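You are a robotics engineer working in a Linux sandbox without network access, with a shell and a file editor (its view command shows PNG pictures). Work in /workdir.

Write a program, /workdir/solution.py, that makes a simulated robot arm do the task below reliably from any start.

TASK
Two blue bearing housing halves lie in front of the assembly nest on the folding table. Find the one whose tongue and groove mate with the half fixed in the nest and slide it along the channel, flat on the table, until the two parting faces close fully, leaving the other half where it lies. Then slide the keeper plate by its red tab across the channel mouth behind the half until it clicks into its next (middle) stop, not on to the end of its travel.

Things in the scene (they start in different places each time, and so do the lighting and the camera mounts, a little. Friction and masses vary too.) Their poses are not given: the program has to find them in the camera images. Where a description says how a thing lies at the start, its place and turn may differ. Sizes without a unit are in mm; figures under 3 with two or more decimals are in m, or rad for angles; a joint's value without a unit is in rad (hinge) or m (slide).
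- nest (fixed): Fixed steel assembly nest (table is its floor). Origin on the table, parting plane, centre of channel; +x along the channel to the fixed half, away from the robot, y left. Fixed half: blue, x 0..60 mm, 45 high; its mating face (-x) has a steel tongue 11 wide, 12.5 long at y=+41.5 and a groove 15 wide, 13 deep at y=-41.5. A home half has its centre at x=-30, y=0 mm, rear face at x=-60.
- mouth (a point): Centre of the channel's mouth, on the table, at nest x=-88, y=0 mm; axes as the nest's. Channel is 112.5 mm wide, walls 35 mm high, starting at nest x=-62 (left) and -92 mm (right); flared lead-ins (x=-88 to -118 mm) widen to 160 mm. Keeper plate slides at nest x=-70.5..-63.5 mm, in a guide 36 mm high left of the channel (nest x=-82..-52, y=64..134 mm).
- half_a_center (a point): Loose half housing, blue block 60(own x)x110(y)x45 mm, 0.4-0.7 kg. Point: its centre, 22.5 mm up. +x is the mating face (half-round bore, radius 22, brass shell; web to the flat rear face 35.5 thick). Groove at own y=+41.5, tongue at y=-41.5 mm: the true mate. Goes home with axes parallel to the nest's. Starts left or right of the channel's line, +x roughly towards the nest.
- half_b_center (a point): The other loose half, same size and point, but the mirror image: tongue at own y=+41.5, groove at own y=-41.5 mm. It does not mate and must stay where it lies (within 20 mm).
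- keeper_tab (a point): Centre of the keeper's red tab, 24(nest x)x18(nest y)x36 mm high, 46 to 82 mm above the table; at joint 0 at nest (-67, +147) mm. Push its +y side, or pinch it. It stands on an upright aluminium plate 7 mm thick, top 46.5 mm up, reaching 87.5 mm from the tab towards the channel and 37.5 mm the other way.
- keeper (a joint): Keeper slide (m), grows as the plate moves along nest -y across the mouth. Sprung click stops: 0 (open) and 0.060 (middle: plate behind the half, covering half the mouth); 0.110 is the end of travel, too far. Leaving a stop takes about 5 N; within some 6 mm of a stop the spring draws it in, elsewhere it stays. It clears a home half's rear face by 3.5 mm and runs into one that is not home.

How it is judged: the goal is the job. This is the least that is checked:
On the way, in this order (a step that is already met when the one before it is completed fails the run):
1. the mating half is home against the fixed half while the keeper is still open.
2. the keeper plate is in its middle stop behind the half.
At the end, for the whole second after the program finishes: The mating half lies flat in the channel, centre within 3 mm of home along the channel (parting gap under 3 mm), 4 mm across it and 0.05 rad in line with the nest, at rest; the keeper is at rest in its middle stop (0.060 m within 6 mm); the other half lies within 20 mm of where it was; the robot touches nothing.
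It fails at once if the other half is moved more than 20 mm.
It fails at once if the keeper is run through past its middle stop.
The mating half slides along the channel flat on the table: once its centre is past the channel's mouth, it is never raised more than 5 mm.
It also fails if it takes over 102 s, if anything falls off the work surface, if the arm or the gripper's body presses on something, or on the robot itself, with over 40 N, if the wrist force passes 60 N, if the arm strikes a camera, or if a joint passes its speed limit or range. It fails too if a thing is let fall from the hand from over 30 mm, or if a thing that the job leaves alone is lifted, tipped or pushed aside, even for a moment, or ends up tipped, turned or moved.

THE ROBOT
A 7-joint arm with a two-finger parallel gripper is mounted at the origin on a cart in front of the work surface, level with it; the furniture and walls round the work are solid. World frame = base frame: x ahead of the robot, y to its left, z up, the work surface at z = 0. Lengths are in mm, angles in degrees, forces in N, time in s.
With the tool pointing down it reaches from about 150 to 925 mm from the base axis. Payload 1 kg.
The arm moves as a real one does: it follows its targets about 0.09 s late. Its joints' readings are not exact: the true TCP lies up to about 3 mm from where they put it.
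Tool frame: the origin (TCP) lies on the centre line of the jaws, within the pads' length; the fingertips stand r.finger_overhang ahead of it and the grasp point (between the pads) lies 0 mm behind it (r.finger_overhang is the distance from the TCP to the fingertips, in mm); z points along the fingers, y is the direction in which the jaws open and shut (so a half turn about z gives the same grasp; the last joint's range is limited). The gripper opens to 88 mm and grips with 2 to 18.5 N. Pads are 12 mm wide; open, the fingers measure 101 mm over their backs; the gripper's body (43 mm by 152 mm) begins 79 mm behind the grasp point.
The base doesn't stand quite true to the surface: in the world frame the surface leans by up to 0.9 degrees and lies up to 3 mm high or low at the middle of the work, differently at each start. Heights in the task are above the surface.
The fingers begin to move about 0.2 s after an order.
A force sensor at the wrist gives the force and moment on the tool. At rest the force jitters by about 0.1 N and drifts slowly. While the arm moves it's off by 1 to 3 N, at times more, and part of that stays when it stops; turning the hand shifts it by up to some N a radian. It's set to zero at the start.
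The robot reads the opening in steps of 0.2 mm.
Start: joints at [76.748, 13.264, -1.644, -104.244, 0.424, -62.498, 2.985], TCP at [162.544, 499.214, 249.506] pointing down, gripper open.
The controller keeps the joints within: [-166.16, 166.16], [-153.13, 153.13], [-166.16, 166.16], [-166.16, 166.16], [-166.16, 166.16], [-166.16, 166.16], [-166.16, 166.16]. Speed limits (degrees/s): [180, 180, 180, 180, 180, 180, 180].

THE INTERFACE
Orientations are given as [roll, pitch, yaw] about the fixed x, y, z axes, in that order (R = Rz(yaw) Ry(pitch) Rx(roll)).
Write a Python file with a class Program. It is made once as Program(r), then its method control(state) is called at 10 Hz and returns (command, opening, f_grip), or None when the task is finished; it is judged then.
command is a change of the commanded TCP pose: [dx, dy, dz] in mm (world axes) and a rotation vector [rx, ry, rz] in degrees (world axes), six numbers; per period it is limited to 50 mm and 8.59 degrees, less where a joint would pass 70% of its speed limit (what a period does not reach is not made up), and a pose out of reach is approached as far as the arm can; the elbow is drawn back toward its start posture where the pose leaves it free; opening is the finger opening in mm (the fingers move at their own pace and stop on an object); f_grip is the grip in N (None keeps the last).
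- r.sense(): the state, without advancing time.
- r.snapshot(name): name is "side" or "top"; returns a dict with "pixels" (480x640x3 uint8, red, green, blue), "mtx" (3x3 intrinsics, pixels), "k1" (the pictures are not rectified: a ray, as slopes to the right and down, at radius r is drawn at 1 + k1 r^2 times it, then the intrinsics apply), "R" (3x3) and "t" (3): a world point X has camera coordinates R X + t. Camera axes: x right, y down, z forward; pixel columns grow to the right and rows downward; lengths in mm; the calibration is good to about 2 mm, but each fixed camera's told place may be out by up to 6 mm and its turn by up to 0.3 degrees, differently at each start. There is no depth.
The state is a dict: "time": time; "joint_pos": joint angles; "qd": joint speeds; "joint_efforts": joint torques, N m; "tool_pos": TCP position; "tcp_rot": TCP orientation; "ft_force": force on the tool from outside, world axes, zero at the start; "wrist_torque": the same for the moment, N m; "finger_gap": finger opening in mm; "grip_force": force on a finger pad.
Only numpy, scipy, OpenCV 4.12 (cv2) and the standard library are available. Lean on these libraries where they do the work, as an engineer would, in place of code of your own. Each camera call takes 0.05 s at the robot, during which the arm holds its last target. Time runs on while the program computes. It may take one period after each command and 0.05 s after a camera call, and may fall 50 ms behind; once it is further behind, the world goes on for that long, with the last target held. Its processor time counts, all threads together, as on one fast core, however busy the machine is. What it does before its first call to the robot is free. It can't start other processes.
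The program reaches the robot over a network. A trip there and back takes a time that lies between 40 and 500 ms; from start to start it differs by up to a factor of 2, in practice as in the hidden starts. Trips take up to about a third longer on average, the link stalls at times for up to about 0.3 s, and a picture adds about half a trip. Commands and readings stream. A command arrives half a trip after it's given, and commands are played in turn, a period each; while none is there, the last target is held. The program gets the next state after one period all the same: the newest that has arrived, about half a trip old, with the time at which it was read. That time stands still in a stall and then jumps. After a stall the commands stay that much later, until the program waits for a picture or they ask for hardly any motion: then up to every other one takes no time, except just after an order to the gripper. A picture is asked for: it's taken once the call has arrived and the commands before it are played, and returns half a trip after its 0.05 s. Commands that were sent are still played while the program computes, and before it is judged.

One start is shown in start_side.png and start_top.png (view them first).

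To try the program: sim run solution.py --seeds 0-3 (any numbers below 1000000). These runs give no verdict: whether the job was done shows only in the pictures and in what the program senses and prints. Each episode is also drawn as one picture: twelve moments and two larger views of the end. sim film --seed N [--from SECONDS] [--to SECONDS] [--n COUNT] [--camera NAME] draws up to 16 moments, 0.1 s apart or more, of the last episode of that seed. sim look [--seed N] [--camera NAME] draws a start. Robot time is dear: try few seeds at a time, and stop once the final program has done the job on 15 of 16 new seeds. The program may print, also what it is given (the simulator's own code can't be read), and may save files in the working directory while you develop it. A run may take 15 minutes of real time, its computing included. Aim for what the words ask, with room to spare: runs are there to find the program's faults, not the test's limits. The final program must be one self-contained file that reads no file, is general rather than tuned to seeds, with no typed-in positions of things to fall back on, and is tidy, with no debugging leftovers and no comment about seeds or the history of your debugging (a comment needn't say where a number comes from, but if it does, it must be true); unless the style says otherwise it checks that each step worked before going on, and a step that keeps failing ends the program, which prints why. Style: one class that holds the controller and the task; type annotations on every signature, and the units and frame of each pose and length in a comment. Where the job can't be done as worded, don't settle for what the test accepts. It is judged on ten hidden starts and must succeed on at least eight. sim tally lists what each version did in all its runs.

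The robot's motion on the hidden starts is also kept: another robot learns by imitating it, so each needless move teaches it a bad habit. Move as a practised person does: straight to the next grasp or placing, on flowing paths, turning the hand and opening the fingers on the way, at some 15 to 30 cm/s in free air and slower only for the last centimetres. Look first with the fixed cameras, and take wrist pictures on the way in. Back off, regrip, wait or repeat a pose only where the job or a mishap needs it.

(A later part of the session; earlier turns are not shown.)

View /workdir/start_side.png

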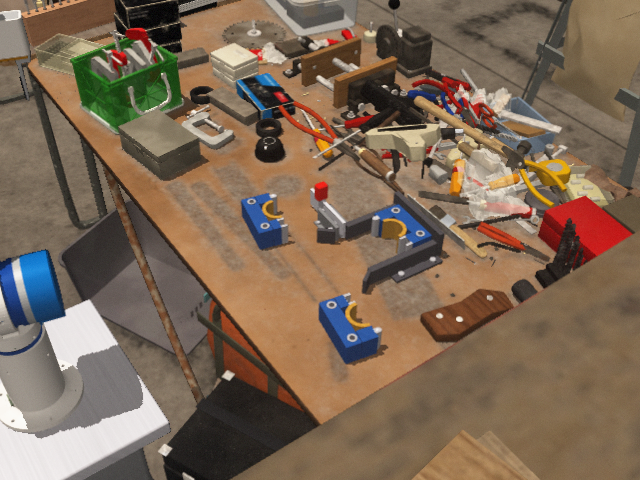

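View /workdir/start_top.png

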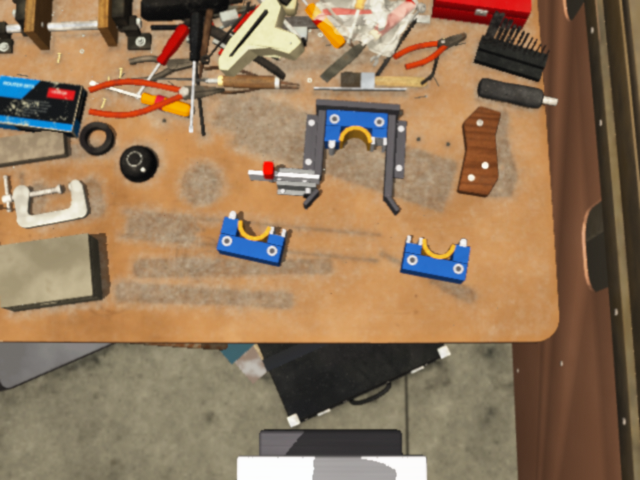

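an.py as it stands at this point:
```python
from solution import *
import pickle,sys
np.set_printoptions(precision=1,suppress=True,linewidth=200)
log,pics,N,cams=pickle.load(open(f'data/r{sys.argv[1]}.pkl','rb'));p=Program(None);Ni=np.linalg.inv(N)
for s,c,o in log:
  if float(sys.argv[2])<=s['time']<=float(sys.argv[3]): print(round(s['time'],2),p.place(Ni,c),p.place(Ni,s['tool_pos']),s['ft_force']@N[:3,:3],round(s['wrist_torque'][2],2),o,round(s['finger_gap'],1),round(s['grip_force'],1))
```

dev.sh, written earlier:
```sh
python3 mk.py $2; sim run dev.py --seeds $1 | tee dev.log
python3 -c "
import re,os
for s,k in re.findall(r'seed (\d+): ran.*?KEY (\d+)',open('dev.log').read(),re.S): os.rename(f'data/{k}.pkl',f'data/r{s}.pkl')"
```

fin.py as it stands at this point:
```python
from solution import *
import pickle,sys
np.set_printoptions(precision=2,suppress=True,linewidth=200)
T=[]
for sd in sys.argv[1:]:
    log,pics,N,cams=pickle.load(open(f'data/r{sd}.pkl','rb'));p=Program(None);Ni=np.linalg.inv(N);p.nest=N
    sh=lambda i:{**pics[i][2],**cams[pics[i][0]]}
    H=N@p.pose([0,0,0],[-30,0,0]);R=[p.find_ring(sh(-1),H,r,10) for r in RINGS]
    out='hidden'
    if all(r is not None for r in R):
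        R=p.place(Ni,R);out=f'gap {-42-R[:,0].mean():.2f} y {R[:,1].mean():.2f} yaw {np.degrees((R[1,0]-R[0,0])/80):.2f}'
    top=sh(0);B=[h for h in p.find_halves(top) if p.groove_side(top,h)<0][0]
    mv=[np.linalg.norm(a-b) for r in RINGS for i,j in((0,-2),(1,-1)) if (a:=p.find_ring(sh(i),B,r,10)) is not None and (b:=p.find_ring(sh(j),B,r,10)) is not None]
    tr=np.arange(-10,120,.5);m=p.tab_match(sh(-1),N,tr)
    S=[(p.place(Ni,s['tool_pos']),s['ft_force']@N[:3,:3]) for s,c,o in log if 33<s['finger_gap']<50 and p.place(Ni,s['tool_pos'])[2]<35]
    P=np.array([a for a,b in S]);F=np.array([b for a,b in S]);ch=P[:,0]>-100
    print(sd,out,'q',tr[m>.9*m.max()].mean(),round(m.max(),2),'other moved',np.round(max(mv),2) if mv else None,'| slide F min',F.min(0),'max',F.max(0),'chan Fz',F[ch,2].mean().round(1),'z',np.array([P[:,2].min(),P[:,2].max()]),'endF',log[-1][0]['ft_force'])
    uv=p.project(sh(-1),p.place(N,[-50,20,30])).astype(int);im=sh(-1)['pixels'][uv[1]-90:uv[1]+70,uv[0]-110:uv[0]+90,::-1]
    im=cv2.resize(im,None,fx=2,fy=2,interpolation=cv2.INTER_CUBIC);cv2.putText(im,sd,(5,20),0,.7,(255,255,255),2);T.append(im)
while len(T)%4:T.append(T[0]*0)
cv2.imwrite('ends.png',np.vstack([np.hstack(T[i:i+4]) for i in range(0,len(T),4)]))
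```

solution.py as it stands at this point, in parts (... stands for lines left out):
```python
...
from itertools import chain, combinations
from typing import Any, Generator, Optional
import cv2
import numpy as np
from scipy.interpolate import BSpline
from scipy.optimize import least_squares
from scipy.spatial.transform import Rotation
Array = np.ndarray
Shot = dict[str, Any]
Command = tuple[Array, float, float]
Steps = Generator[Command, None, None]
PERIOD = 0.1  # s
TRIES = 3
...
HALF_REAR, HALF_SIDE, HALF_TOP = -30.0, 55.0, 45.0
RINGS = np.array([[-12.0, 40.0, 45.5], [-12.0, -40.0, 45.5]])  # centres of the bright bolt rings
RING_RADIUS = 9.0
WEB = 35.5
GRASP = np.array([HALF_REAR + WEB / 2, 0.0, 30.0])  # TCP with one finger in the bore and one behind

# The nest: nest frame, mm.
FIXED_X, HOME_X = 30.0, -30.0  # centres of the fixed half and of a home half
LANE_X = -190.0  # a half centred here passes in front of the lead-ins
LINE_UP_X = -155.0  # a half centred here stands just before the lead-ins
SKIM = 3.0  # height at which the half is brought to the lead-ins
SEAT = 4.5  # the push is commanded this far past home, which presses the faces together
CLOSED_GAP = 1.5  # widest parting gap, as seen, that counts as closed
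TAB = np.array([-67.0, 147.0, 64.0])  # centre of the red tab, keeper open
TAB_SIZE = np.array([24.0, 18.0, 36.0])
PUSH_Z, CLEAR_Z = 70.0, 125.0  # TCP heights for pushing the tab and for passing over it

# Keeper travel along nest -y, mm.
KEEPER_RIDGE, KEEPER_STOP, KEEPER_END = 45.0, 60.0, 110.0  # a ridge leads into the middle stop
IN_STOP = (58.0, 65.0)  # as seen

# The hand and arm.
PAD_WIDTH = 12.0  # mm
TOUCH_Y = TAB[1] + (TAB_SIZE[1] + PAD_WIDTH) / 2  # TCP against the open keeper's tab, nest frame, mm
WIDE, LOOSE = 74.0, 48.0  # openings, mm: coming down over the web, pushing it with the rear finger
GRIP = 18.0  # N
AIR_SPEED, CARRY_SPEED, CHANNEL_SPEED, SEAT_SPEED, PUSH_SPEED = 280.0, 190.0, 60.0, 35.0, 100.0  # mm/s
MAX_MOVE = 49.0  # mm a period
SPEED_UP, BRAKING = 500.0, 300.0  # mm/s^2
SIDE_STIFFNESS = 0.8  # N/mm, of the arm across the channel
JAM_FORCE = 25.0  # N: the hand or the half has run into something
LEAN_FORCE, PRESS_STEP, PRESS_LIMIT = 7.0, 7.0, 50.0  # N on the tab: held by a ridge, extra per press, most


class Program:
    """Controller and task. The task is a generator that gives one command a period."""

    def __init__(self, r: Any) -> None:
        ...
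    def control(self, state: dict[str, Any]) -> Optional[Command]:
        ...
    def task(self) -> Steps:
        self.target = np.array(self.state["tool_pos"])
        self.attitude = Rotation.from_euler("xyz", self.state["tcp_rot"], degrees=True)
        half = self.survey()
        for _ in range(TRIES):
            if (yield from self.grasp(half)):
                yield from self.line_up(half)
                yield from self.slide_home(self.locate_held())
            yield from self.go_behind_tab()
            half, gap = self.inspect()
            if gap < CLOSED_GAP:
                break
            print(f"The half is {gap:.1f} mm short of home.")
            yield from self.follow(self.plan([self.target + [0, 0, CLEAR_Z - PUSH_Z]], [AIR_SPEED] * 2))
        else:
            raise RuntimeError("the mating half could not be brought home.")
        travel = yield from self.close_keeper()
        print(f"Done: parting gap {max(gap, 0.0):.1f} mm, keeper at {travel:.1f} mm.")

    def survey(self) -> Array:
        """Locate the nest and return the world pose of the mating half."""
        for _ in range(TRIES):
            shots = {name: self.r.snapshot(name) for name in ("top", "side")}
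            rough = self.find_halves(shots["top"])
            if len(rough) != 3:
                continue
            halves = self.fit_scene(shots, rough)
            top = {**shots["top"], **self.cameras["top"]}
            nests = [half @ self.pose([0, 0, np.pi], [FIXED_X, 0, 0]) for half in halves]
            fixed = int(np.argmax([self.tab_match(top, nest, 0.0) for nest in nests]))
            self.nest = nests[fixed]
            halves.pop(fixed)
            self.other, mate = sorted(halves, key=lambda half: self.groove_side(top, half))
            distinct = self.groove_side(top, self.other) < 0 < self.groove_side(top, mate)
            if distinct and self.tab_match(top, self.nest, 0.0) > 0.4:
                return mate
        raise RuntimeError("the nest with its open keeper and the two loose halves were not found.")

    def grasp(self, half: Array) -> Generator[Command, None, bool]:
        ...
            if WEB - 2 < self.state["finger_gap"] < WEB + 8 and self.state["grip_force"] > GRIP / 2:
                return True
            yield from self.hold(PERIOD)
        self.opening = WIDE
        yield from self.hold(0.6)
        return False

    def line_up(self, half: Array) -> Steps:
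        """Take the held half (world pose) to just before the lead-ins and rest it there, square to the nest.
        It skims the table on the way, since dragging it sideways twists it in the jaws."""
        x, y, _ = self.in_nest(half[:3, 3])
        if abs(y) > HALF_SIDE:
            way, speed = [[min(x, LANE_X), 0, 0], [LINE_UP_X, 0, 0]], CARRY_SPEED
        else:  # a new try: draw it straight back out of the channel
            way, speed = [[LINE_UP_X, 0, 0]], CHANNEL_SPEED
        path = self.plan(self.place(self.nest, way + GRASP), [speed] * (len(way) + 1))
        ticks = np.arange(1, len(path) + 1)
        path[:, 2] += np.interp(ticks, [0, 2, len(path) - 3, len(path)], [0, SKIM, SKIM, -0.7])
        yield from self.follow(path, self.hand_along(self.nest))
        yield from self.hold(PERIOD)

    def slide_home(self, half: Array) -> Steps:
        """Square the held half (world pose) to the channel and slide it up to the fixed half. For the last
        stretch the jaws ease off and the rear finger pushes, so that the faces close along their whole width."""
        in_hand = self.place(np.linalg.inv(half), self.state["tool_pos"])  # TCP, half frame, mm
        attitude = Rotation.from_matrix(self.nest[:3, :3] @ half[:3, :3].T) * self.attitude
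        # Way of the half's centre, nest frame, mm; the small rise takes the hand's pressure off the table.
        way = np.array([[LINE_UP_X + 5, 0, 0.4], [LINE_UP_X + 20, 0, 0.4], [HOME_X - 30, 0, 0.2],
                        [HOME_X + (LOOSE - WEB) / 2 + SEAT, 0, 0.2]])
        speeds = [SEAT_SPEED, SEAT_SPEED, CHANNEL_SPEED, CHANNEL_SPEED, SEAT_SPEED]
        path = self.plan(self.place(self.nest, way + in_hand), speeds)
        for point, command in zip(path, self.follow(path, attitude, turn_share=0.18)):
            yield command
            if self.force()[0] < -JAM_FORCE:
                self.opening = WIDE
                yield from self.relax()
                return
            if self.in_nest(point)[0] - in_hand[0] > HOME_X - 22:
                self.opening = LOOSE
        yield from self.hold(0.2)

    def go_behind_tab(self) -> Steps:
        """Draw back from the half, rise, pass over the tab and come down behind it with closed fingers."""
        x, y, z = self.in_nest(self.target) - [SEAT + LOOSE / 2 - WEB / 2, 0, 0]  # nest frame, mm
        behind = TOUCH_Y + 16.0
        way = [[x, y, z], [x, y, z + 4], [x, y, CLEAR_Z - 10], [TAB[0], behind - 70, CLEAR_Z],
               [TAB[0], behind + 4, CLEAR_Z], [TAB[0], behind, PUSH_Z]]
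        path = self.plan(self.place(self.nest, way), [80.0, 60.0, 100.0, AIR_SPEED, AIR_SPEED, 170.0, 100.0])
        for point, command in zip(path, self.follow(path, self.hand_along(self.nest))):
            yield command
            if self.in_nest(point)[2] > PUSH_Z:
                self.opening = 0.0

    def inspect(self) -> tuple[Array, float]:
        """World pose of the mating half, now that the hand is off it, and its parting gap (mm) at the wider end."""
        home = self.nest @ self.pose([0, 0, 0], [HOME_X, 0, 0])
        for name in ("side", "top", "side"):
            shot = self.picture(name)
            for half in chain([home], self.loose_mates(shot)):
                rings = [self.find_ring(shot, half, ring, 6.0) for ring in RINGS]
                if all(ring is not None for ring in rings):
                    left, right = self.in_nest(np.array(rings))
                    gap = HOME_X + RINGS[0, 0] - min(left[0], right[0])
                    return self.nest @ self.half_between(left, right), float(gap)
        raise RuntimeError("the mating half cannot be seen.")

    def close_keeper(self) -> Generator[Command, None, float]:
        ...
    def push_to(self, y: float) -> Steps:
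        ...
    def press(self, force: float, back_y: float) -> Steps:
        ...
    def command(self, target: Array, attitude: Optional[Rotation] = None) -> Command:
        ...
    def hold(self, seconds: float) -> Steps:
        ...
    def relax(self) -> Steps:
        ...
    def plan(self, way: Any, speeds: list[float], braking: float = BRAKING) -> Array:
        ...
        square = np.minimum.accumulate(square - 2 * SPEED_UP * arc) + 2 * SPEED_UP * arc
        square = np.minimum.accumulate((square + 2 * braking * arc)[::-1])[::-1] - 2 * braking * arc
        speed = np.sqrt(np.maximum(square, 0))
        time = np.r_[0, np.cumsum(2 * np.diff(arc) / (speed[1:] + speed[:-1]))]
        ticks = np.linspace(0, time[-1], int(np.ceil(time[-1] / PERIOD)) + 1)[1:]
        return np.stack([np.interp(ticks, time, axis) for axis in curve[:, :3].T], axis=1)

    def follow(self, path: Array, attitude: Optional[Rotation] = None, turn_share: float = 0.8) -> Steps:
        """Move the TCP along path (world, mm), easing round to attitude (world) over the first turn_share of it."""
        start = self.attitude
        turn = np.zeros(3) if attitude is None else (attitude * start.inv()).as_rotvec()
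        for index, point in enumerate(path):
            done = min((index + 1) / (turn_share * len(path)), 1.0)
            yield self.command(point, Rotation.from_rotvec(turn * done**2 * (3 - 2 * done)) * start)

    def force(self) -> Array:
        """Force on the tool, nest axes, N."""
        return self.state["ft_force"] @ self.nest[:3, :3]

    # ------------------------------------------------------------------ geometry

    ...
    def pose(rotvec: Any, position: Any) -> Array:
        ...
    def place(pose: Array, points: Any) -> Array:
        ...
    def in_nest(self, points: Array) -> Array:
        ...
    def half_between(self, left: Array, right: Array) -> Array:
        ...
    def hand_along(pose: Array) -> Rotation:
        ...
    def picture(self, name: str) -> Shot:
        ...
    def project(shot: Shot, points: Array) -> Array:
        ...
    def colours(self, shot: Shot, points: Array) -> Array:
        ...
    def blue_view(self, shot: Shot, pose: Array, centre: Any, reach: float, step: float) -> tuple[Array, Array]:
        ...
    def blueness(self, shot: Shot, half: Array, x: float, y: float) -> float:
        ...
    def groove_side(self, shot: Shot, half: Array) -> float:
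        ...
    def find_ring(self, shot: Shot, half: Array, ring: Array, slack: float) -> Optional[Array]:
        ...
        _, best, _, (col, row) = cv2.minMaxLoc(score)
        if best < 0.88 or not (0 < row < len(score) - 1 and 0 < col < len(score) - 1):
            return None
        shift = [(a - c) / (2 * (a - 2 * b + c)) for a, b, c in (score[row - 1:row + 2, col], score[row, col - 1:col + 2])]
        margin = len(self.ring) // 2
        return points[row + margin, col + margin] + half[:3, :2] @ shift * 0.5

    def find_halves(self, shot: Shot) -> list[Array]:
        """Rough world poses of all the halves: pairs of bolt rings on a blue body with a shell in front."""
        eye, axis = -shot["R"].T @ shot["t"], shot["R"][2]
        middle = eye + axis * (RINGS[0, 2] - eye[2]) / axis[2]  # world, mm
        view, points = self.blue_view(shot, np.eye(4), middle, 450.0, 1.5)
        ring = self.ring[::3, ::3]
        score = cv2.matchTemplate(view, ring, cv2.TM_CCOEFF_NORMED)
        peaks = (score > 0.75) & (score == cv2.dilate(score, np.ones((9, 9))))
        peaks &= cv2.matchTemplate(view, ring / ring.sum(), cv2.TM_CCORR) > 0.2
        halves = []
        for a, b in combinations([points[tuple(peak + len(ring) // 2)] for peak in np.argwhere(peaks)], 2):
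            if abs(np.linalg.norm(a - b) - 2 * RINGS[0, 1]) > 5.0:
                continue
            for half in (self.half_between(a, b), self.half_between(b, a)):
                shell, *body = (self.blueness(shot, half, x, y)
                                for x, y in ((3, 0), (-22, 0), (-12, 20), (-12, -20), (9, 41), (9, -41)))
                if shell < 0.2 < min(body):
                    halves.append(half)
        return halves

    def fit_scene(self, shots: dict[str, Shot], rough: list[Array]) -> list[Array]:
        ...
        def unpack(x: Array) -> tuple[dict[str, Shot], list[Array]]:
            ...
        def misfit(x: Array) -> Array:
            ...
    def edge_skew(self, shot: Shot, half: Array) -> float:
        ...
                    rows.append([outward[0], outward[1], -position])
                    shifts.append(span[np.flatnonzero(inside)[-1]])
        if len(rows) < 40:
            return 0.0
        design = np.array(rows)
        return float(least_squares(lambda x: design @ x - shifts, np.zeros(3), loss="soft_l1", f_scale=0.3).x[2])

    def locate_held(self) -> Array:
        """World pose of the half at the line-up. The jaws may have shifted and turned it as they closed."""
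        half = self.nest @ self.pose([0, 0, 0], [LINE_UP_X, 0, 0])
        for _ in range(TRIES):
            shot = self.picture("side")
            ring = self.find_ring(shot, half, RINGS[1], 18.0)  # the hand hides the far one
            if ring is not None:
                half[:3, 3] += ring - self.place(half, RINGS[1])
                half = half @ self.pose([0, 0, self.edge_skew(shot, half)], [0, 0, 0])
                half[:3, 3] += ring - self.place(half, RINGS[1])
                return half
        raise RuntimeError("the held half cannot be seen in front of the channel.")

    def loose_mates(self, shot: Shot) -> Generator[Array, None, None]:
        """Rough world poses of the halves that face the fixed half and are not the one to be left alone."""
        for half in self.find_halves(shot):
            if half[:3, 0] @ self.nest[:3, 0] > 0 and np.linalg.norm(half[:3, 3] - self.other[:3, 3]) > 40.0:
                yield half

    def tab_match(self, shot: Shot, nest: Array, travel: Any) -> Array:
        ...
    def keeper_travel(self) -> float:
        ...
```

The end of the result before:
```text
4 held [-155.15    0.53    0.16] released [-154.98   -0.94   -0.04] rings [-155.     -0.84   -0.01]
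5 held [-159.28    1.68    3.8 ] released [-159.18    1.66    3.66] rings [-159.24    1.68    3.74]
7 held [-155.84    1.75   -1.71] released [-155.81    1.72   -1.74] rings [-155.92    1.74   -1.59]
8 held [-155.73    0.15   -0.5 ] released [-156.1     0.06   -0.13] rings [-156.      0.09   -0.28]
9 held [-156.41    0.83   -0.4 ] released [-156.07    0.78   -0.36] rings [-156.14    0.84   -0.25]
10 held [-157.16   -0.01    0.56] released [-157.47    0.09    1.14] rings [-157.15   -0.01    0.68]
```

```bash
cd /workdir; python3 - <<'E'
s=open('solution.py').read()
def R(a,b):
    global s
    assert a in s,a
    s=s.replace(a,b)
R('''                yield from self.line_up(half)
                yield from self.slide_home(self.locate_held())
''','''                half = yield from self.line_up(half)
                yield from self.slide_home(half)
''')
R('''    def line_up(self, half: Array) -> Steps:
        """Take the held half (world pose) to just before the lead-ins and rest it there, square to the nest.
        It skims the table on the way, since dragging it sideways twists it in the jaws."""''','''    def line_up(self, half: Array) -> Generator[Command, None, Array]:
        """Rest the held half (world pose) just before the lead-ins and return its world pose as seen there.

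        It skims the table on the way, since dragging it sideways twists it in the jaws. The look is needed as
        the closing jaws may have shifted and turned it, and a corner that meets a lead-in tends to catch."""''')
R('SKIM, SKIM, -0.7])','SKIM, SKIM, -1.1])')
R('''        yield from self.follow(path, self.hand_along(self.nest))
        yield from self.hold(PERIOD)
''','''        yield from self.follow(path, self.hand_along(self.nest))
        for _ in range(2 * TRIES):
            yield from self.hold(0.2)
            seen = self.locate_held(self.picture("side"))
            if self.force()[2] < REST_FORCE:  # the picture is only true of a half that lies flat
                yield self.command(self.target - [0, 0, 1.0])
            elif seen is not None:
                return seen
        raise RuntimeError("the half was not seen resting in front of the channel.")
''')
a=s.index('    def locate_held(');b=s.index('    def loose_mates(')
s=s[:a]+'''    def locate_held(self, shot: Shot) -> Optional[Array]:
        """World pose of the half at the line-up, from its edges and its right ring (the hand hides the left)."""
        half = self.nest @ self.pose([0, 0, 0], [LINE_UP_X, 0, 0])
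        ring = self.find_ring(shot, half, RINGS[1], 18.0)
        if ring is None:
            return None
        half[:3, 3] += ring - self.place(half, RINGS[1])
        half = half @ self.pose([0, 0, self.edge_skew(shot, half)], [0, 0, 0])
        half[:3, 3] += ring - self.place(half, RINGS[1])
        return half

'''+s[b:]
R('''JAM_FORCE =''','''REST_FORCE = 1.5  # N upwards on the hand: the held half is down on the table
JAM_FORCE =''')
open('solution.py','w').write(s)
t=open('f_log.py').read()
t='''    def locate_held(s,sh):
        h=super().locate_held(sh);g=np.linalg.inv(s.nest)@h;print('held',round(s.state['time'],1),g[:2,3],'yaw',np.degrees(np.arctan2(g[1,0],g[0,0])).round(2),'gap',round(s.state['finger_gap'],1),s.force());return h
'''+t[t.index('    def inspect'):]
open('f_log.py','w').write(t)
u=open('f_t.py').read();open('f_t.py','w').write(t+u[u.index('    def survey'):])
E
t(){ sed "s/DD/$2/" f_t.py > f_k.py; bash dev.sh $1 f_k.py | grep -v -E "KEY|drawn|printed"; python3 fin.py $1; }; t 4 "[6,-7,3]"; t 5 "[-6,7,-3]"; t 7 "[-6,-6,0]"; python3 an.py 5 4 11
```

```text
seed 4: ran (18.37 s, 0.11 s of it while the program computed)
  peaks (forces smoothed over 0.04 s; joint_speed as a share of its limit): {'wrist_N': 29.1, 'joint_speed': 0.34}
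    held 7.4 [-154.46    0.67] yaw 0.21 gap 38.0 [-2.9   1.89  0.54]
    held 8.0 [-153.68    0.21] yaw 0.06 gap 38.0 [-2.96  2.6   5.17]
    gap 13.3 1.12 [-30.58  -0.62   0.  ]
    q 14.9 46.25 contact 168.5 [-4.01 21.7   7.41]
    press 32.1
    q 15.5 60.0 contact 179.9 [ 0.17 -0.51 -0.07]
    Done: parting gap 1.1 mm, keeper at 60.0 mm.
1 run
4 gap 0.58 y -0.78 yaw 0.78 q 60.25 0.8 other moved 0.21 | slide F min [-13.89  -1.91  -7.07] max [ 1.27  2.58 11.13] chan Fz 0.7 z [29.04 33.63] endF [ 0.49 -0.03 -0.39]
seed 5: ran (33.78 s, 0.2 s of it while the program computed)
  peaks (forces smoothed over 0.04 s; joint_speed as a share of its limit): {'wrist_N': 45.58, 'joint_speed': 0.33}
    held 6.5 [-164.9     0.79] yaw 3.81 gap 37.2 [-7.4   1.55  9.14]
    gap 12.1 11.56 [-39.27  -3.16   3.81]
    The half is 11.6 mm short of home.
    held 18.1 [-153.04    3.81] yaw 4.31 gap 35.8 [7.93 0.22 9.3 ]
    gap 22.5 99.16 [-127.71   -3.43    3.83]
    The half is 99.2 mm short of home.
    held 27.1 [-154.67    1.83] yaw 4.02 gap 36.0 [ 6.64 -0.67 13.63]
    gap 30.9 127.24 [-156.96   -1.4     3.81]
    The half is 127.2 mm short of home.
    Stopped: the mating half could not be brought home.
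1 run
5 hidden q -0.5 0.8 other moved 0.01 | slide F min [-34.21  -2.08  -8.23] max [ 8.26  6.2  31.27] chan Fz 1.4 z [29.83 34.95] endF [ 0.28 -0.44 -0.75]
seed 7: ran (39.27 s, 0.1 s of it while the program computed)
  peaks (forces smoothed over 0.04 s; joint_speed as a share of its limit): {'wrist_N': 18.26, 'joint_speed': 0.26}
    held 6.6 [-164.12    2.1 ] yaw -1.75 gap 36.6 [-7.26  2.43 11.68]
    gap 12.4 3.21 [-31.9    0.22  -0.  ]
    The half is 3.2 mm short of home.
    held 18.6 [-159.93   -0.6 ] yaw -0.79 gap 35.4 [-0.88  3.05  6.19]
    gap 24.3 1.64 [-30.93   0.66  -0.  ]
    The half is 1.6 mm short of home.
    held 30.5 [-160.03   -1.06] yaw -0.83 gap 35.4 [-1.01  2.29  6.03]
    gap 36.2 1.7 [-30.98   0.62  -0.  ]
    The half is 1.7 mm short of home.
    Stopped: the mating half could not be brought home.
1 run
7 gap 0.98 y 0.40 yaw 1.03 q -0.75 0.8 other moved 0.01 | slide F min [-13.99  -1.07  -8.14] max [ 4.97  4.29 12.06] chan Fz -1.5 z [29.92 34.95] endF [0.38 0.47 0.54]
4.04 [-201.2  169.    30. ] [-201.1  168.8   32.6] [ 0.7 -0.7  0.6] 0.01 0.0 74.0 0.0
4.15 [-201.2  169.    30. ] [-201.   168.9   30.7] [-0.1 -0.3 -0. ] 0.0 0.0 74.0 0.0
4.26 [-201.2  169.    30. ] [-201.   168.9   30.2] [0.2 0.1 0.2] 0.0 0.0 63.8 0.0
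4.34 [-201.2  169.    30. ] [-199.5  169.    30.2] [ 3.8  0.5 -0.5] -0.0 0.0 49.2 1.2
4.46 [-201.2  166.6   31.5] [-199.8  169.    30.2] [ 2.6  0.1 -1.4] 0.08 0.0 37.2 16.8
4.56 [-201.2  159.6   33. ] [-200.   169.2   30.2] [ 2.9  0.1 -2.3] 0.04 0.0 37.2 17.0
4.66 [-201.1  147.8   33. ] [-200.5  169.1   30.2] [ 2.9  0.1 -2.4] 0.03 0.0 37.2 17.0
4.76 [-200.9  131.4   33. ] [-201.3  168.8   30.2] [ 1.6  1.3 -4. ] 0.06 0.0 37.2 16.9
4.86 [-200.4  112.9   33. ] [-203.2  166.3   30.9] [-0.5  2.3 -4.9] 0.06 0.0 37.2 16.9
4.96 [-199.4   94.5   33. ] [-204.   158.3   31.9] [-1.1  1.3 -6.8] 0.0 0.0 37.2 17.2
5.05 [-198.    76.2   33. ] [-203.4  146.7   32.4] [-0.3  1.8 -7.2] 0.01 0.0 37.2 17.2
5.14 [-195.9   57.9   33. ] [-202.8  131.8   32.6] [ 1.2  0.8 -5.8] 0.0 0.0 37.2 17.2
5.23 [-192.8   40.1   33. ] [-202.5  115.    32.6] [ 0.2  0.1 -6.3] 0.0 0.0 37.2 17.3
5.35 [-188.9   25.1   33. ] [-201.6   93.2   32.5] [ 0.1  1.5 -7.6] 0.01 0.0 37.2 17.3
5.45 [-184.1   13.3   33. ] [-200.2   74.9   32.6] [-0.2  0.6 -8.2] 0.01 0.0 37.2 17.3
5.55 [-178.4    5.3   33. ] [-199.2   56.6   32.7] [ 0.4 -0.2 -7.4] 0.01 0.0 37.2 17.3
5.66 [-172.7    1.2   31.6] [-195.9   37.7   33.2] [-1.  -0.8 -7.1] -0.01 0.0 37.2 17.3
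5.76 [-168.7    0.1   30.3] [-191.9   22.9   33.2] [-0.4  0.1 -6.4] 0.01 0.0 37.2 17.3
5.85 [-167.3   -0.    28.9] [-187.3   12.3   33.2] [ 0.3 -1.  -5. ] -0.0 0.0 37.2 17.3
5.94 [-167.3   -0.    28.9] [-180.8    5.1   33.2] [-1.  -0.5 -6.6] -0.01 0.0 37.2 17.3
6.04 [-167.3   -0.    28.9] [-173.9    1.1   32.2] [ 0.9 -1.  -6.6] 0.0 0.0 37.2 17.3
6.15 [-165.    -0.1   29.1] [-169.3    0.2   30.5] [-0.6  0.2 -5.4] -0.03 0.0 37.2 17.4
6.6 [-161.5   -0.1   29.4] [-168.8    0.2   29.8] [-7.4  1.6  9.1] -0.02 0.0 37.2 17.5
6.68 [-157.9   -0.2   29.7] [-168.8    0.3   29.8] [-7.4  1.6  9.2] -0.03 0.0 37.2 17.5
6.8 [-154.2   -0.2   30. ] [-168.8    0.3   29.9] [-7.4  0.9  5.5] 0.05 0.0 37.2 17.3
6.9 [-150.1   -0.3   30.2] [-168.4    0.2   29.8] [-9.6  0.4  6.6] 0.08 0.0 37.2 17.4
7.0 [-145.6   -0.3   30.2] [-164.3    0.3   30. ] [-5.1  0.7  1.3] 0.03 0.0 37.2 17.4
7.07 [-140.5   -0.3   30.2] [-159.7    0.4   30. ] [-1.3 -0.4 -4.5] -0.06 0.0 37.2 17.5
7.2 [-135.1   -0.3   30.2] [-153.3    0.6   30.1] [-1.8  0.7 -4.7] -0.04 0.0 37.2 17.5
7.29 [-129.5   -0.3   30.2] [-149.7    0.2   30.2] [-1.2 -0.5 -4.9] -0.05 0.0 37.2 17.5
7.4 [-123.7   -0.3   30.2] [-144.7   -0.3   30.5] [-0.5 -1.  -5.3] -0.02 0.0 37.2 17.4
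7.5 [-117.8   -0.3   30.2] [-139.5   -0.8   30.6] [ 0.3 -0.3 -5.7] -0.03 0.0 37.2 17.4
7.6 [-111.9   -0.3   30.2] [-133.9   -0.4   30.6] [-0.6 -0.4 -6.1] -0.03 0.0 37.2 17.4
7.7 [-106.    -0.3   30.2] [-128.3   -0.2   30.5] [-0.5 -0.6 -5.8] -0.03 0.0 37.2 17.4
7.79 [-100.    -0.3   30.1] [-123.    -0.3   30.5] [-0.6  0.  -5.2] -0.04 0.0 37.2 17.4
7.89 [-94.   -0.3  30.1] [-117.1   -0.4   30.5] [ 0.1 -0.  -5.9] -0.04 0.0 37.2 17.4
7.98 [-88.1  -0.3  30.1] [-111.7   -0.4   30.5] [-0.5  0.  -6. ] -0.03 0.0 37.2 17.4
8.1 [-82.2  -0.3  30.1] [-104.7   -0.4   30.5] [-0.7 -0.1 -5.7] -0.04 0.0 37.2 17.4
8.18 [-76.5  -0.3  30.1] [-99.7  -0.4  30.5] [-0.3 -0.1 -5.9] -0.03 0.0 37.2 17.4
8.3 [-70.8  -0.3  30.1] [-92.8  -0.4  30.5] [-0.5  0.4 -5.4] -0.03 0.0 37.2 17.4
8.4 [-65.3  -0.3  30.1] [-86.9  -0.4  30.4] [-0.6 -0.  -6.4] -0.03 0.0 37.2 17.4
8.5 [-60.   -0.3  30.1] [-81.   -0.3  30.4] [-0.9  0.1 -5.6] -0.02 0.0 37.2 17.4
8.59 [-54.9  -0.3  30.1] [-75.8  -0.3  30.4] [-0.3  0.9 -5.8] -0.03 0.0 37.2 17.4
8.68 [-49.9  -0.3  30.1] [-70.7  -0.3  30.4] [-0.2 -0.4 -6.3] -0.02 48.0 37.2 17.4
8.79 [-45.1  -0.3  30. ] [-64.7  -0.3  30.4] [ 0.2  0.  -5.5] -0.03 48.0 37.2 17.4
8.89 [-40.6  -0.3  30. ] [-59.4  -0.3  30.4] [-0.5  0.1 -5.3] -0.03 48.0 37.2 17.4
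9.0 [-36.2  -0.3  30. ] [-53.8  -0.3  30.4] [-1.  -0.4 -5.5] -0.03 48.0 37.2 17.4
9.08 [-32.1  -0.3  30. ] [-49.7  -0.3  30.4] [-1.2 -0.2 -5.1] -0.03 48.0 37.2 17.4
9.18 [-28.2  -0.3  30. ] [-44.4  -0.7  31.4] [-2.6  0.1 -1.5] 0.02 48.0 44.6 1.3
9.28 [-24.7  -0.3  30. ] [-41.9  -0.6  31.1] [-7.4  0.7  3.7] 0.04 48.0 47.6 3.5
9.28 [-23.2  -0.3  30. ] [-41.9  -0.6  31.1] [-7.4  0.7  3.7] 0.04 48.0 47.6 3.5
9.46 [-23.2  -0.3  30. ] [-36.4  -0.1  31. ] [-10.9   1.9   7.1] 0.05 48.0 48.0 5.5
9.6 [-23.2  -0.3  30. ] [-35.5   0.1  30.7] [-17.2   2.8  13.8] 0.03 48.0 48.2 8.6
9.7 [-25.5  -0.3  30.1] [-34.    0.6  30.6] [-20.2   3.6  16.1] 0.02 48.0 48.2 10.3
9.8 [-31.8  -0.3  30.7] [-34.    0.6  30.4] [-22.1   3.9  18.2] 0.02 48.0 48.2 11.2
9.9 [-33.9  -0.3  37.6] [-34.    0.6  30.4] [-22.2   4.2  18.7] 0.03 48.0 48.2 11.2
10.0 [-33.9  -0.3  48.8] [-34.    0.6  30.4] [-23.    4.3  20.1] 0.02 48.0 48.2 11.6
10.09 [-33.9  -0.3  63. ] [-34.    0.6  30.5] [-18.5   3.8  16.5] 0.02 48.0 48.2 9.3
10.18 [-34.    0.   80.8] [-34.1   0.7  31. ] [-6.7  1.7 -0.9] 0.02 48.0 48.2 3.5
10.29 [-36.4   8.  100.7] [-34.2   0.1  36.1] [-3.1 -0.1 -3.1] 0.01 0.0 48.0 1.2
10.39 [-42.6  28.  114.5] [-34.2  -0.5  47.4] [-2.4 -0.3 -2. ] 0.02 0.0 48.0 1.1
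10.5 [-50.2  53.2 119.9] [-32.6  -0.7  64.3] [-0.1  0.5  0.1] -0.0 0.0 48.0 0.0
10.59 [-57.5  79.2 122.1] [-31.5  -0.1  81.8] [ 0.  -0.5  0.3] -0.0 0.0 48.0 0.0
10.68 [-63.1 104.8 123.8] [-33.3   4.8  99.7] [-1.1 -0.1 -0.8] 0.0 0.0 48.0 0.0
10.8 [-66.3 128.6 124.8] [-38.8  26.2 117.1] [ 1.5 -0.  -0.2] 0.01 0.0 39.2 0.0
10.9 [-67.  149.7 124.8] [-46.7  52.3 123.1] [-1.5 -0.1  0.4] 0.0 0.0 21.6 0.0
11.0 [-67.  166.4 117.8] [-54.7  79.  125.3] [0.2 0.3 1.2] 0.0 0.0 4.6 0.0
```

```bash
cd /workdir; python3 an.py 5 17.3 20.3; echo; python3 an.py 5 26.5 28.6
```

```text
17.32 [-165.8   -0.    30.3] [-140.     0.4   34.7] [ 1.4 -0.6 -2.4] 0.01 0.0 35.8 17.4
17.4 [-167.3   -0.    28.9] [-144.6    0.4   34.7] [ 1.9  0.3 -2.5] 0.03 0.0 35.8 17.4
17.51 [-167.3   -0.    28.9] [-150.7    0.3   34.7] [ 3.1 -0.4 -1.5] 0.03 0.0 35.8 17.4
17.62 [-167.3   -0.    28.9] [-154.9    0.    34.8] [ 5.5 -0.1  2.3] 0.02 0.0 35.8 17.3
17.7 [-165.3   -0.5   29.8] [-156.4    0.    34.9] [ 7.5 -0.1  4.3] 0.01 0.0 35.8 17.3
18.22 [-162.3   -1.3   31.2] [-157.     0.    34.9] [7.8 0.2 9.2] 0.01 0.0 35.8 17.3
18.28 [-159.1   -2.    32.5] [-157.    -0.    34.9] [7.9 0.2 9.2] 0.01 0.0 35.8 17.3
18.42 [-155.8   -2.6   33.7] [-157.    0.   35.] [8.3 0.4 8.1] 0.06 0.0 35.8 17.2
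18.48 [-152.1   -3.2   34.7] [-157.9   -0.1   34.9] [ 7.1 -0.9  3.9] 0.06 0.0 35.8 17.3
18.62 [-148.    -3.5   35.3] [-158.8   -0.6   34.8] [2.9 1.2 2.1] 0.14 0.0 35.8 17.2
18.72 [-143.3   -3.6   35.3] [-158.7   -0.9   34.7] [-0.9  2.2  6.5] 0.26 0.0 35.8 17.8
18.79 [-138.1   -3.6   35.3] [-158.7   -1.1   34.6] [-3.8  3.5  8.1] 0.36 0.0 36.0 18.4
18.92 [-132.7   -3.6   35.3] [-158.3   -1.3   34.5] [-9.6  4.5 10.5] 0.23 0.0 36.0 18.2
19.01 [-127.1   -3.6   35.3] [-158.4   -1.4   34.2] [-14.7   4.8  15.8] 0.17 0.0 36.2 18.0
19.12 [-121.4   -3.6   35.3] [-158.3   -1.4   33.8] [-22.    5.6  24.8] 0.15 0.0 36.2 17.7
19.23 [-115.7   -3.6   35.3] [-155.4   -1.9   33.7] [-21.4   4.3  24.7] 0.01 0.0 36.4 17.1
19.32 [-109.9   -3.6   35.3] [-145.6   -3.3   33.9] [-8.6  1.2  7.1] 0.01 0.0 36.0 17.4
19.43 [-104.    -3.6   35.2] [-137.9   -4.4   34. ] [-11.    1.5  11.5] -0.0 0.0 36.0 17.7
19.52 [-98.2  -3.6  35.2] [-134.9   -4.8   33.9] [-14.8   2.3  14.3] 0.0 0.0 36.0 17.8
19.58 [-92.4  -3.6  35.2] [-130.9   -5.2   33.9] [-12.9   1.3  11.7] 0.0 0.0 36.0 17.8
19.73 [-86.6  -3.6  35.2] [-125.3   -5.5   33.8] [-21.7   3.5  22.4] 0.09 0.0 36.0 17.9
19.82 [-125.2   -5.5   33.4] [-125.2   -5.5   33.4] [-28.5   4.4  30. ] 0.13 74.0 36.4 17.5
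19.92 [-125.2   -5.5   33.4] [-124.2   -5.4   32.2] [-31.8   4.8  27.6] 0.08 74.0 36.4 17.4
20.0 [-125.2   -5.5   33.4] [-121.5   -4.2   31.3] [-34.2   6.1  31.3] 0.03 74.0 37.6 17.4
20.11 [-127.7   -5.5   33.5] [-118.    -3.8   30.9] [-32.7   6.2  29.9] -0.03 74.0 42.4 17.3
20.18 [-134.2   -5.5   34.1] [-121.4   -3.8   30.7] [ 4.1  0.5 -5.8] -0.04 74.0 36.4 16.5

26.52 [-167.3   -0.    28.9] [-156.9   -2.    34.7] [ 4.3 -0.8 -0.2] -0.01 0.0 36.0 17.2
26.61 [-167.3   -0.    28.9] [-158.3   -1.7   34.7] [ 6.8 -1.1  3.8] -0.04 0.0 36.0 17.2
26.73 [-165.3   -0.5   29.8] [-158.6   -1.7   34.8] [ 7.7 -0.8  9.5] -0.12 0.0 36.0 17.4
27.17 [-162.3   -1.2   31.2] [-158.6   -1.7   34.8] [ 6.6 -0.6 13.6] -0.13 0.0 36.0 17.4
27.27 [-159.1   -1.8   32.4] [-158.7   -1.7   34.7] [ 6.6 -0.5 13.7] -0.13 0.0 36.0 17.4
27.37 [-155.7   -2.4   33.6] [-158.7   -1.7   34.8] [ 6.8 -1.1 11.7] -0.08 0.0 36.0 17.4
27.44 [-152.    -2.9   34.5] [-158.6   -1.7   34.9] [ 6.7 -1.7  4.7] 0.1 0.0 36.0 17.2
27.55 [-147.9   -3.2   35.1] [-159.1   -1.7   34.6] [ 3.9 -1.1  4.3] 0.17 0.0 36.0 17.2
27.67 [-143.1   -3.2   35.2] [-159.1   -1.9   34.6] [-0.3 -0.3  7.7] 0.32 0.0 36.0 17.8
27.77 [-138.    -3.2   35.2] [-159.    -2.    34.5] [-4.2  0.9  7.9] 0.32 0.0 36.0 18.4
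27.87 [-132.6   -3.2   35.1] [-158.8   -2.    34.5] [-7.7  1.7  9.6] 0.29 0.0 36.0 18.3
27.95 [-127.    -3.2   35.1] [-158.8   -2.1   34.3] [-11.7   1.8  13.5] 0.24 0.0 36.0 18.2
28.03 [-121.3   -3.2   35.1] [-158.7   -2.2   34. ] [-17.6   2.4  20.6] 0.22 0.0 36.2 18.0
28.15 [-158.7   -2.3   33.6] [-158.7   -2.3   33.6] [-25.5   3.8  29.9] 0.19 74.0 36.4 17.5
28.27 [-158.7   -2.3   33.6] [-150.7   -3.3   33.5] [-14.8   2.8  14. ] -0.02 74.0 36.2 17.1
28.38 [-158.7   -2.3   33.6] [-138.8   -3.9   33.6] [-7.  -0.8  5.7] -0.0 74.0 36.0 17.7
28.47 [-161.1   -2.3   33.6] [-135.3   -4.    33.4] [-1.2 -0.7  5.1] 0.12 74.0 35.8 17.9
28.57 [-167.4   -2.3   34.2] [-154.6   -2.    33.5] [1.9 0.7 2.3] 0.01 74.0 35.8 17.9
```

```bash
cd /workdir; python3 - <<'E'
s=open('solution.py').read()
def R(a,b):
    global s
    assert a in s,a
    s=s.replace(a,b)
a=s.index('    def slide_home(');b=s.index('        behind = TOUCH_Y')
s=s[:a]+'''    def slide_home(self, half: Array) -> Steps:
        """Square the held half (world pose) to the channel, slide it up to the fixed half and let go.

        The hand bears part of its weight: friction makes the arm sink, so a half that is pressed down sticks."""
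        in_hand = self.place(np.linalg.inv(half), self.state["tool_pos"])  # TCP, half frame, mm
        attitude = Rotation.from_matrix(self.nest[:3, :3] @ half[:3, :3].T) * self.attitude
        x = self.in_nest(half[:3, 3])[0]
        way = np.array([[x + 4, 0, 0], [x + 20, 0, 0], [HOME_X - 15, 0, 0], [HOME_X + SEAT, 0, 0]])  # its centre, nest
        self.target, pressed = self.target + [0, 0, 0], self.target
        speeds = [SEAT_SPEED, SEAT_SPEED, CHANNEL_SPEED, CHANNEL_SPEED, SEAT_SPEED]
        path = self.plan(self.place(self.nest, way + in_hand), speeds)
        level = self.place(self.nest, np.c_[self.in_nest(path)[:, :2], np.full(len(path), in_hand[2])])
        rise = 0.4  # mm above the level at which the half was pressed on the table
        for index, (point, turned) in enumerate(zip(level, self.turning(attitude, len(path), 0.2))):
            yield self.command(point + [0, 0, rise], turned)
            along, _, up = self.force()
            if along < -JAM_FORCE:
                self.opening = WIDE
                yield from self.relax()
                return
            if index > 6:  # until then the readings still show it pressed down
                rise = float(np.clip(rise + 0.02 * (up + BORNE), -0.5, 1.5))
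        self.opening = LOOSE
        yield from self.hold(0.3)

    def go_behind_tab(self) -> Steps:
        """Draw back from the half, rise, pass over the tab and come down behind it with closed fingers."""
        x, y, z = self.in_nest(self.target) - [SEAT, 0, 0]  # nest frame, mm
'''+s[b:]
R("        self.target, pressed = self.target + [0, 0, 0], self.target\n","")
a=s.index('    def follow(');b=s.index('    def force(')
s=s[:a]+'''    def turning(self, attitude: Rotation, count: int, share: float) -> Rotation:
        """count orientations (world) that ease round to attitude (world) within the given share of them."""
        done = np.minimum(np.arange(1, count + 1) / (share * count), 1.0)
        turn = (attitude * self.attitude.inv()).as_rotvec()
        return Rotation.from_rotvec(np.outer(done**2 * (3 - 2 * done), turn)) * self.attitude

    def follow(self, path: Array, attitude: Optional[Rotation] = None) -> Steps:
        """Move the TCP along path (world, mm), turning to attitude (world) on the way."""
        attitude = self.attitude if attitude is None else attitude
        for point, turned in zip(path, self.turning(attitude, len(path), 0.8)):
            yield self.command(point, turned)

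'''+s[b:]
R('WIDE, LOOSE = 74.0, 48.0  # openings, mm: coming down over the web, pushing it with the rear finger','WIDE, LOOSE = 74.0, 56.0  # openings, mm: coming down over the web, letting go of it in the nest')
R('SEAT = 4.5  # the push','SEAT = 3.5  # the slide')
R('''JAM_FORCE =''','''BORNE = 2.5  # N of the half's weight that the hand takes while it slides
JAM_FORCE =''')
R('''        eye, axis = -shot["R"].T @ shot["t"], shot["R"][2]
        middle = eye + axis * (RINGS[0, 2] - eye[2]) / axis[2]  # world, mm
        view, points = self.blue_view(shot, np.eye(4), middle, 450.0, 1.5)
''','''        eye = self.place(np.linalg.inv(table), -shot["R"].T @ shot["t"])  # table frame, mm
        axis = shot["R"][2] @ table[:3, :3]
        view, points = self.blue_view(shot, table, eye + axis * (RINGS[0, 2] - eye[2]) / axis[2], 450.0, 1.5)
''')
R('''def find_halves(self, shot: Shot) -> list[Array]:
        """Rough world poses of all the halves: pairs of bolt rings on a blue body with a shell in front."""''','''def find_halves(self, shot: Shot, table: Array) -> list[Array]:
        """Rough world poses of the halves on the plane z = 0 of table (world pose). A half is a pair of
        bolt rings on a blue body with a shell in front."""''')
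R('self.find_halves(shots["top"])','self.find_halves(shots["top"], np.eye(4))');R('self.find_halves(shot):','self.find_halves(shot, self.nest):')
R('[80.0, 60.0, 100.0, AIR','[80.0, 80.0, 130.0, AIR')
open('solution.py','w').write(s)
E
sed -i 's/p.find_halves(top)/p.find_halves(top,N)/' fin.py
t(){ sed "s/DD/$2/" f_t.py > f_k.py; bash dev.sh $1 f_k.py | grep -v -E "KEY|drawn|printed"; python3 fin.py $1; }; t 4 "[6,-7,3]"; t 5 "[-6,7,-3]"; t 7 "[-6,-6,0]"; python3 an.py 5 6 10.8
```

```text
seed 4: ran (19.12 s, 0.11 s of it while the program computed)
  peaks (forces smoothed over 0.04 s; joint_speed as a share of its limit): {'wrist_N': 28.55, 'joint_speed': 0.34}
    held 7.4 [-154.46    0.67] yaw 0.21 gap 38.0 [-2.9   1.89  0.54]
    held 8.0 [-153.68    0.21] yaw 0.06 gap 38.0 [-2.96  2.6   5.17]
    gap 13.1 -0.09 [-29.8   -0.48   0.  ]
    q 14.8 45.75 contact 168.0 [-4.05 21.75  6.95]
    press 28.9
    q 15.4 58.0 contact 178.0 [ 0.39 -0.34 -0.08]
    q 16.3 60.0 contact 168.7 [-0.4   1.91 -0.07]
    Done: parting gap 0.0 mm, keeper at 60.0 mm.
1 run
4 gap -0.17 y -0.47 yaw -0.14 q 60.0 0.8 other moved 0.19 | slide F min [-8.43 -1.91 -7.07] max [1.27 2.57 5.24] chan Fz -2.9 z [28.95 33.63] endF [0.75 0.01 0.28]
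seed 5: ran (18.46 s, 0.09 s of it while the program computed)
  peaks (forces smoothed over 0.04 s; joint_speed as a share of its limit): {'wrist_N': 43.05, 'joint_speed': 0.26}
    held 6.5 [-164.9     0.79] yaw 3.81 gap 37.2 [-7.4   1.55  9.14]
    gap 11.8 -0.2 [-29.8   -0.72   0.  ]
    q 13.4 45.75 contact 155.5 [-0.52  9.65 -1.11]
    press 38.1
    q 14.0 44.75 contact 155.0 [-0.42  2.58 -0.23]
    q 14.9 45.75 contact 155.1 [-7.91 16.14 10.14]
    press 45.1
    q 15.6 60.5 contact 167.5 [-0.11 -0.18 -0.08]
    Done: parting gap 0.0 mm, keeper at 60.5 mm.
1 run
5 gap -0.20 y -0.73 yaw -0.03 q 60.02 0.8 other moved 0.01 | slide F min [-9.34 -1.33 -8.23] max [3.79 2.29 9.17] chan Fz -2.5 z [29.73 33.25] endF [ 0.05 -0.72  0.48]
seed 7: ran (17.62 s, 0.1 s of it while the program computed)
  peaks (forces smoothed over 0.04 s; joint_speed as a share of its limit): {'wrist_N': 29.58, 'joint_speed': 0.26}
    held 6.6 [-164.12    2.1 ] yaw -1.75 gap 36.6 [-7.26  2.43 11.68]
    gap 12.1 0.11 [-30.04   0.78  -0.  ]
    q 13.8 45.5 contact 162.8 [-3.28 19.18  1.6 ]
    press 35.4
    q 14.6 59.5 contact 174.8 [ 0.02  0.14 -0.18]
    Done: parting gap 0.1 mm, keeper at 59.5 mm.
1 run
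7 gap 0.01 y 0.80 yaw -0.08 q 59.5 0.79 other moved 0.02 | slide F min [-11.9   -1.07  -7.93] max [ 4.97  2.52 11.76] chan Fz 0.5 z [29.97 33.16] endF [ 0.66 -0.18  0.62]
6.04 [-167.3   -0.    28.9] [-173.9    1.1   32.2] [ 0.9 -1.  -6.6] 0.0 0.0 37.2 17.3
6.15 [-165.1   -0.2   30.2] [-169.3    0.2   30.5] [-0.6  0.2 -5.4] -0.03 0.0 37.2 17.4
6.6 [-161.3   -0.3   30.2] [-168.8    0.2   29.8] [-7.4  1.6  9.1] -0.02 0.0 37.2 17.5
6.68 [-156.9   -0.3   30.2] [-168.8    0.3   29.8] [-7.4  1.6  9.2] -0.03 0.0 37.2 17.5
6.8 [-151.9   -0.3   30.2] [-168.8    0.3   29.9] [-6.7  0.8  4. ] 0.04 0.0 37.2 17.3
6.9 [-146.7   -0.3   30.2] [-165.6    0.2   30.4] [-1.3  0.3 -6. ] -0.04 0.0 37.2 17.5
7.0 [-141.2   -0.3   30.2] [-159.9    0.1   30.6] [-0.   0.1 -5.7] -0.02 0.0 37.2 17.4
7.07 [-135.5   -0.3   30.2] [-156.8    0.3   30.4] [-1.  -0.4 -5.2] -0.04 0.0 37.2 17.4
7.2 [-129.8   -0.3   30.2] [-151.     0.3   30.2] [-2.1  0.7 -4.6] -0.04 0.0 37.2 17.5
7.29 [-124.    -0.3   30.2] [-145.9   -0.    30.4] [-0.9 -0.4 -5.1] -0.04 0.0 37.2 17.5
7.4 [-118.1   -0.3   30.1] [-139.9   -0.7   30.6] [-0.3 -1.3 -5.4] -0.01 0.0 37.2 17.4
7.5 [-112.2   -0.3   30.1] [-134.3   -0.7   30.7] [ 0.4 -0.3 -5.7] -0.03 0.0 37.2 17.4
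7.6 [-106.3   -0.3   30. ] [-128.6   -0.3   30.6] [-0.6 -0.3 -6. ] -0.03 0.0 37.2 17.4
7.7 [-100.3   -0.3   29.9] [-122.8   -0.2   30.5] [-0.6 -0.6 -5.7] -0.03 0.0 37.2 17.4
7.79 [-94.4  -0.3  29.9] [-117.4   -0.3   30.5] [-0.7  0.  -5. ] -0.04 0.0 37.2 17.4
7.89 [-88.5  -0.3  29.8] [-111.5   -0.4   30.4] [-0.1 -0.  -5.6] -0.05 0.0 37.2 17.5
7.98 [-82.6  -0.3  29.8] [-106.1   -0.4   30.4] [-0.8  0.1 -5.6] -0.04 0.0 37.2 17.5
8.1 [-76.7  -0.3  29.7] [-99.2  -0.4  30.3] [-1.  -0.1 -5.2] -0.05 0.0 37.2 17.5
8.18 [-71.   -0.3  29.6] [-94.2  -0.5  30.2] [-0.7 -0.1 -5.4] -0.05 0.0 37.2 17.5
8.3 [-65.3  -0.3  29.6] [-87.3  -0.4  30.2] [-0.9  0.4 -4.7] -0.05 0.0 37.2 17.5
8.4 [-59.8  -0.3  29.5] [-81.4  -0.4  30.1] [-1.2 -0.  -5.7] -0.05 0.0 37.2 17.5
8.5 [-54.5  -0.3  29.5] [-75.5  -0.4  30.1] [-1.5  0.2 -4.7] -0.04 0.0 37.2 17.5
8.59 [-49.3  -0.3  29.4] [-70.3  -0.4  30. ] [-0.9  0.9 -4.8] -0.05 0.0 37.2 17.5
8.68 [-44.5  -0.3  29.4] [-65.   -0.4  30. ] [-0.6 -0.4 -5.4] -0.03 0.0 37.2 17.5
8.79 [-39.9  -0.3  29.4] [-59.   -0.3  30. ] [-0.2  0.  -4.5] -0.03 0.0 37.2 17.4
8.89 [-35.6  -0.3  29.3] [-53.9  -0.4  30. ] [-2.   0.1 -3. ] -0.02 0.0 37.2 17.4
9.0 [-31.9  -0.3  29.3] [-48.7  -0.5  30. ] [-2.8 -0.4 -2.7] -0.02 0.0 37.2 17.5
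9.08 [-30.4  -0.3  29.4] [-44.6  -0.5  29.9] [-3.2 -0.2 -2. ] -0.03 0.0 37.2 17.5
9.18 [-30.4  -0.3  29.4] [-40.   -0.6  29.9] [-3.3  0.1 -1.4] -0.03 56.0 37.2 17.5
9.28 [-30.4  -0.3  29.4] [-35.8  -0.6  29.9] [-3.7 -0.2 -1.6] -0.03 56.0 37.2 17.6
9.28 [-30.4  -0.3  29.4] [-35.8  -0.6  29.9] [-3.7 -0.2 -1.6] -0.03 56.0 37.2 17.6
9.46 [-32.7  -0.3  29.7] [-33.1  -0.7  29.7] [-9.2  0.7  3.9] 0.07 56.0 37.2 17.4
9.6 [-33.9  -0.3  36. ] [-33.1  -0.7  29.7] [-9.3  0.5  4.9] 0.07 56.0 37.2 17.4
9.7 [-33.9  -0.3  47.5] [-28.4  -0.6  31. ] [0.7 0.1 0.7] -0.01 56.0 48.8 0.0
9.8 [-33.9  -0.3  63.5] [-27.1  -0.1  31.4] [ 0.1 -0.3  0.1] 0.0 56.0 55.2 0.0
9.9 [-34.1   0.4  82.9] [-29.7  -0.2  31.1] [-0.   0.4 -0.2] 0.01 56.0 55.8 0.0
10.0 [-37.1  10.1 103.1] [-32.8  -0.2  36.5] [-0.6 -0.1  0.1] 0.0 0.0 56.0 0.0
10.09 [-43.5  31.2 115.6] [-34.3  -0.3  46.7] [-0.3  0.1  0.4] 0.01 0.0 56.0 0.0
10.18 [-51.2  56.4 120.2] [-34.6  -0.3  61.1] [0.6 0.6 0.4] 0.01 0.0 56.0 0.0
10.29 [-58.2  82.  122.4] [-34.4   0.5  82. ] [-1.2 -0.9 -1.4] 0.01 0.0 56.0 0.0
10.39 [-63.5 107.3 123.9] [-36.6   7.7 101.9] [-0.5 -1.3 -0. ] 0.01 0.0 56.0 0.0
10.5 [-66.4 130.6 124.8] [-41.4  29.6 117.2] [-0.2  0.3  1. ] 0.0 0.0 47.2 0.0
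10.59 [-67.  151.3 124.6] [-48.6  53.4 122.2] [-0.2 -0.4  0.7] 0.0 0.0 31.2 0.0
10.68 [-67.  167.2 117. ] [-55.9  77.5 124.2] [-1.5  0.8 -0.9] 0.01 0.0 14.2 0.0
10.8 [-67.  175.  104.2] [-62.4 107.1 125.9] [ 1.2  0.3 -0.5] 0.01 0.0 1.4 0.0
```

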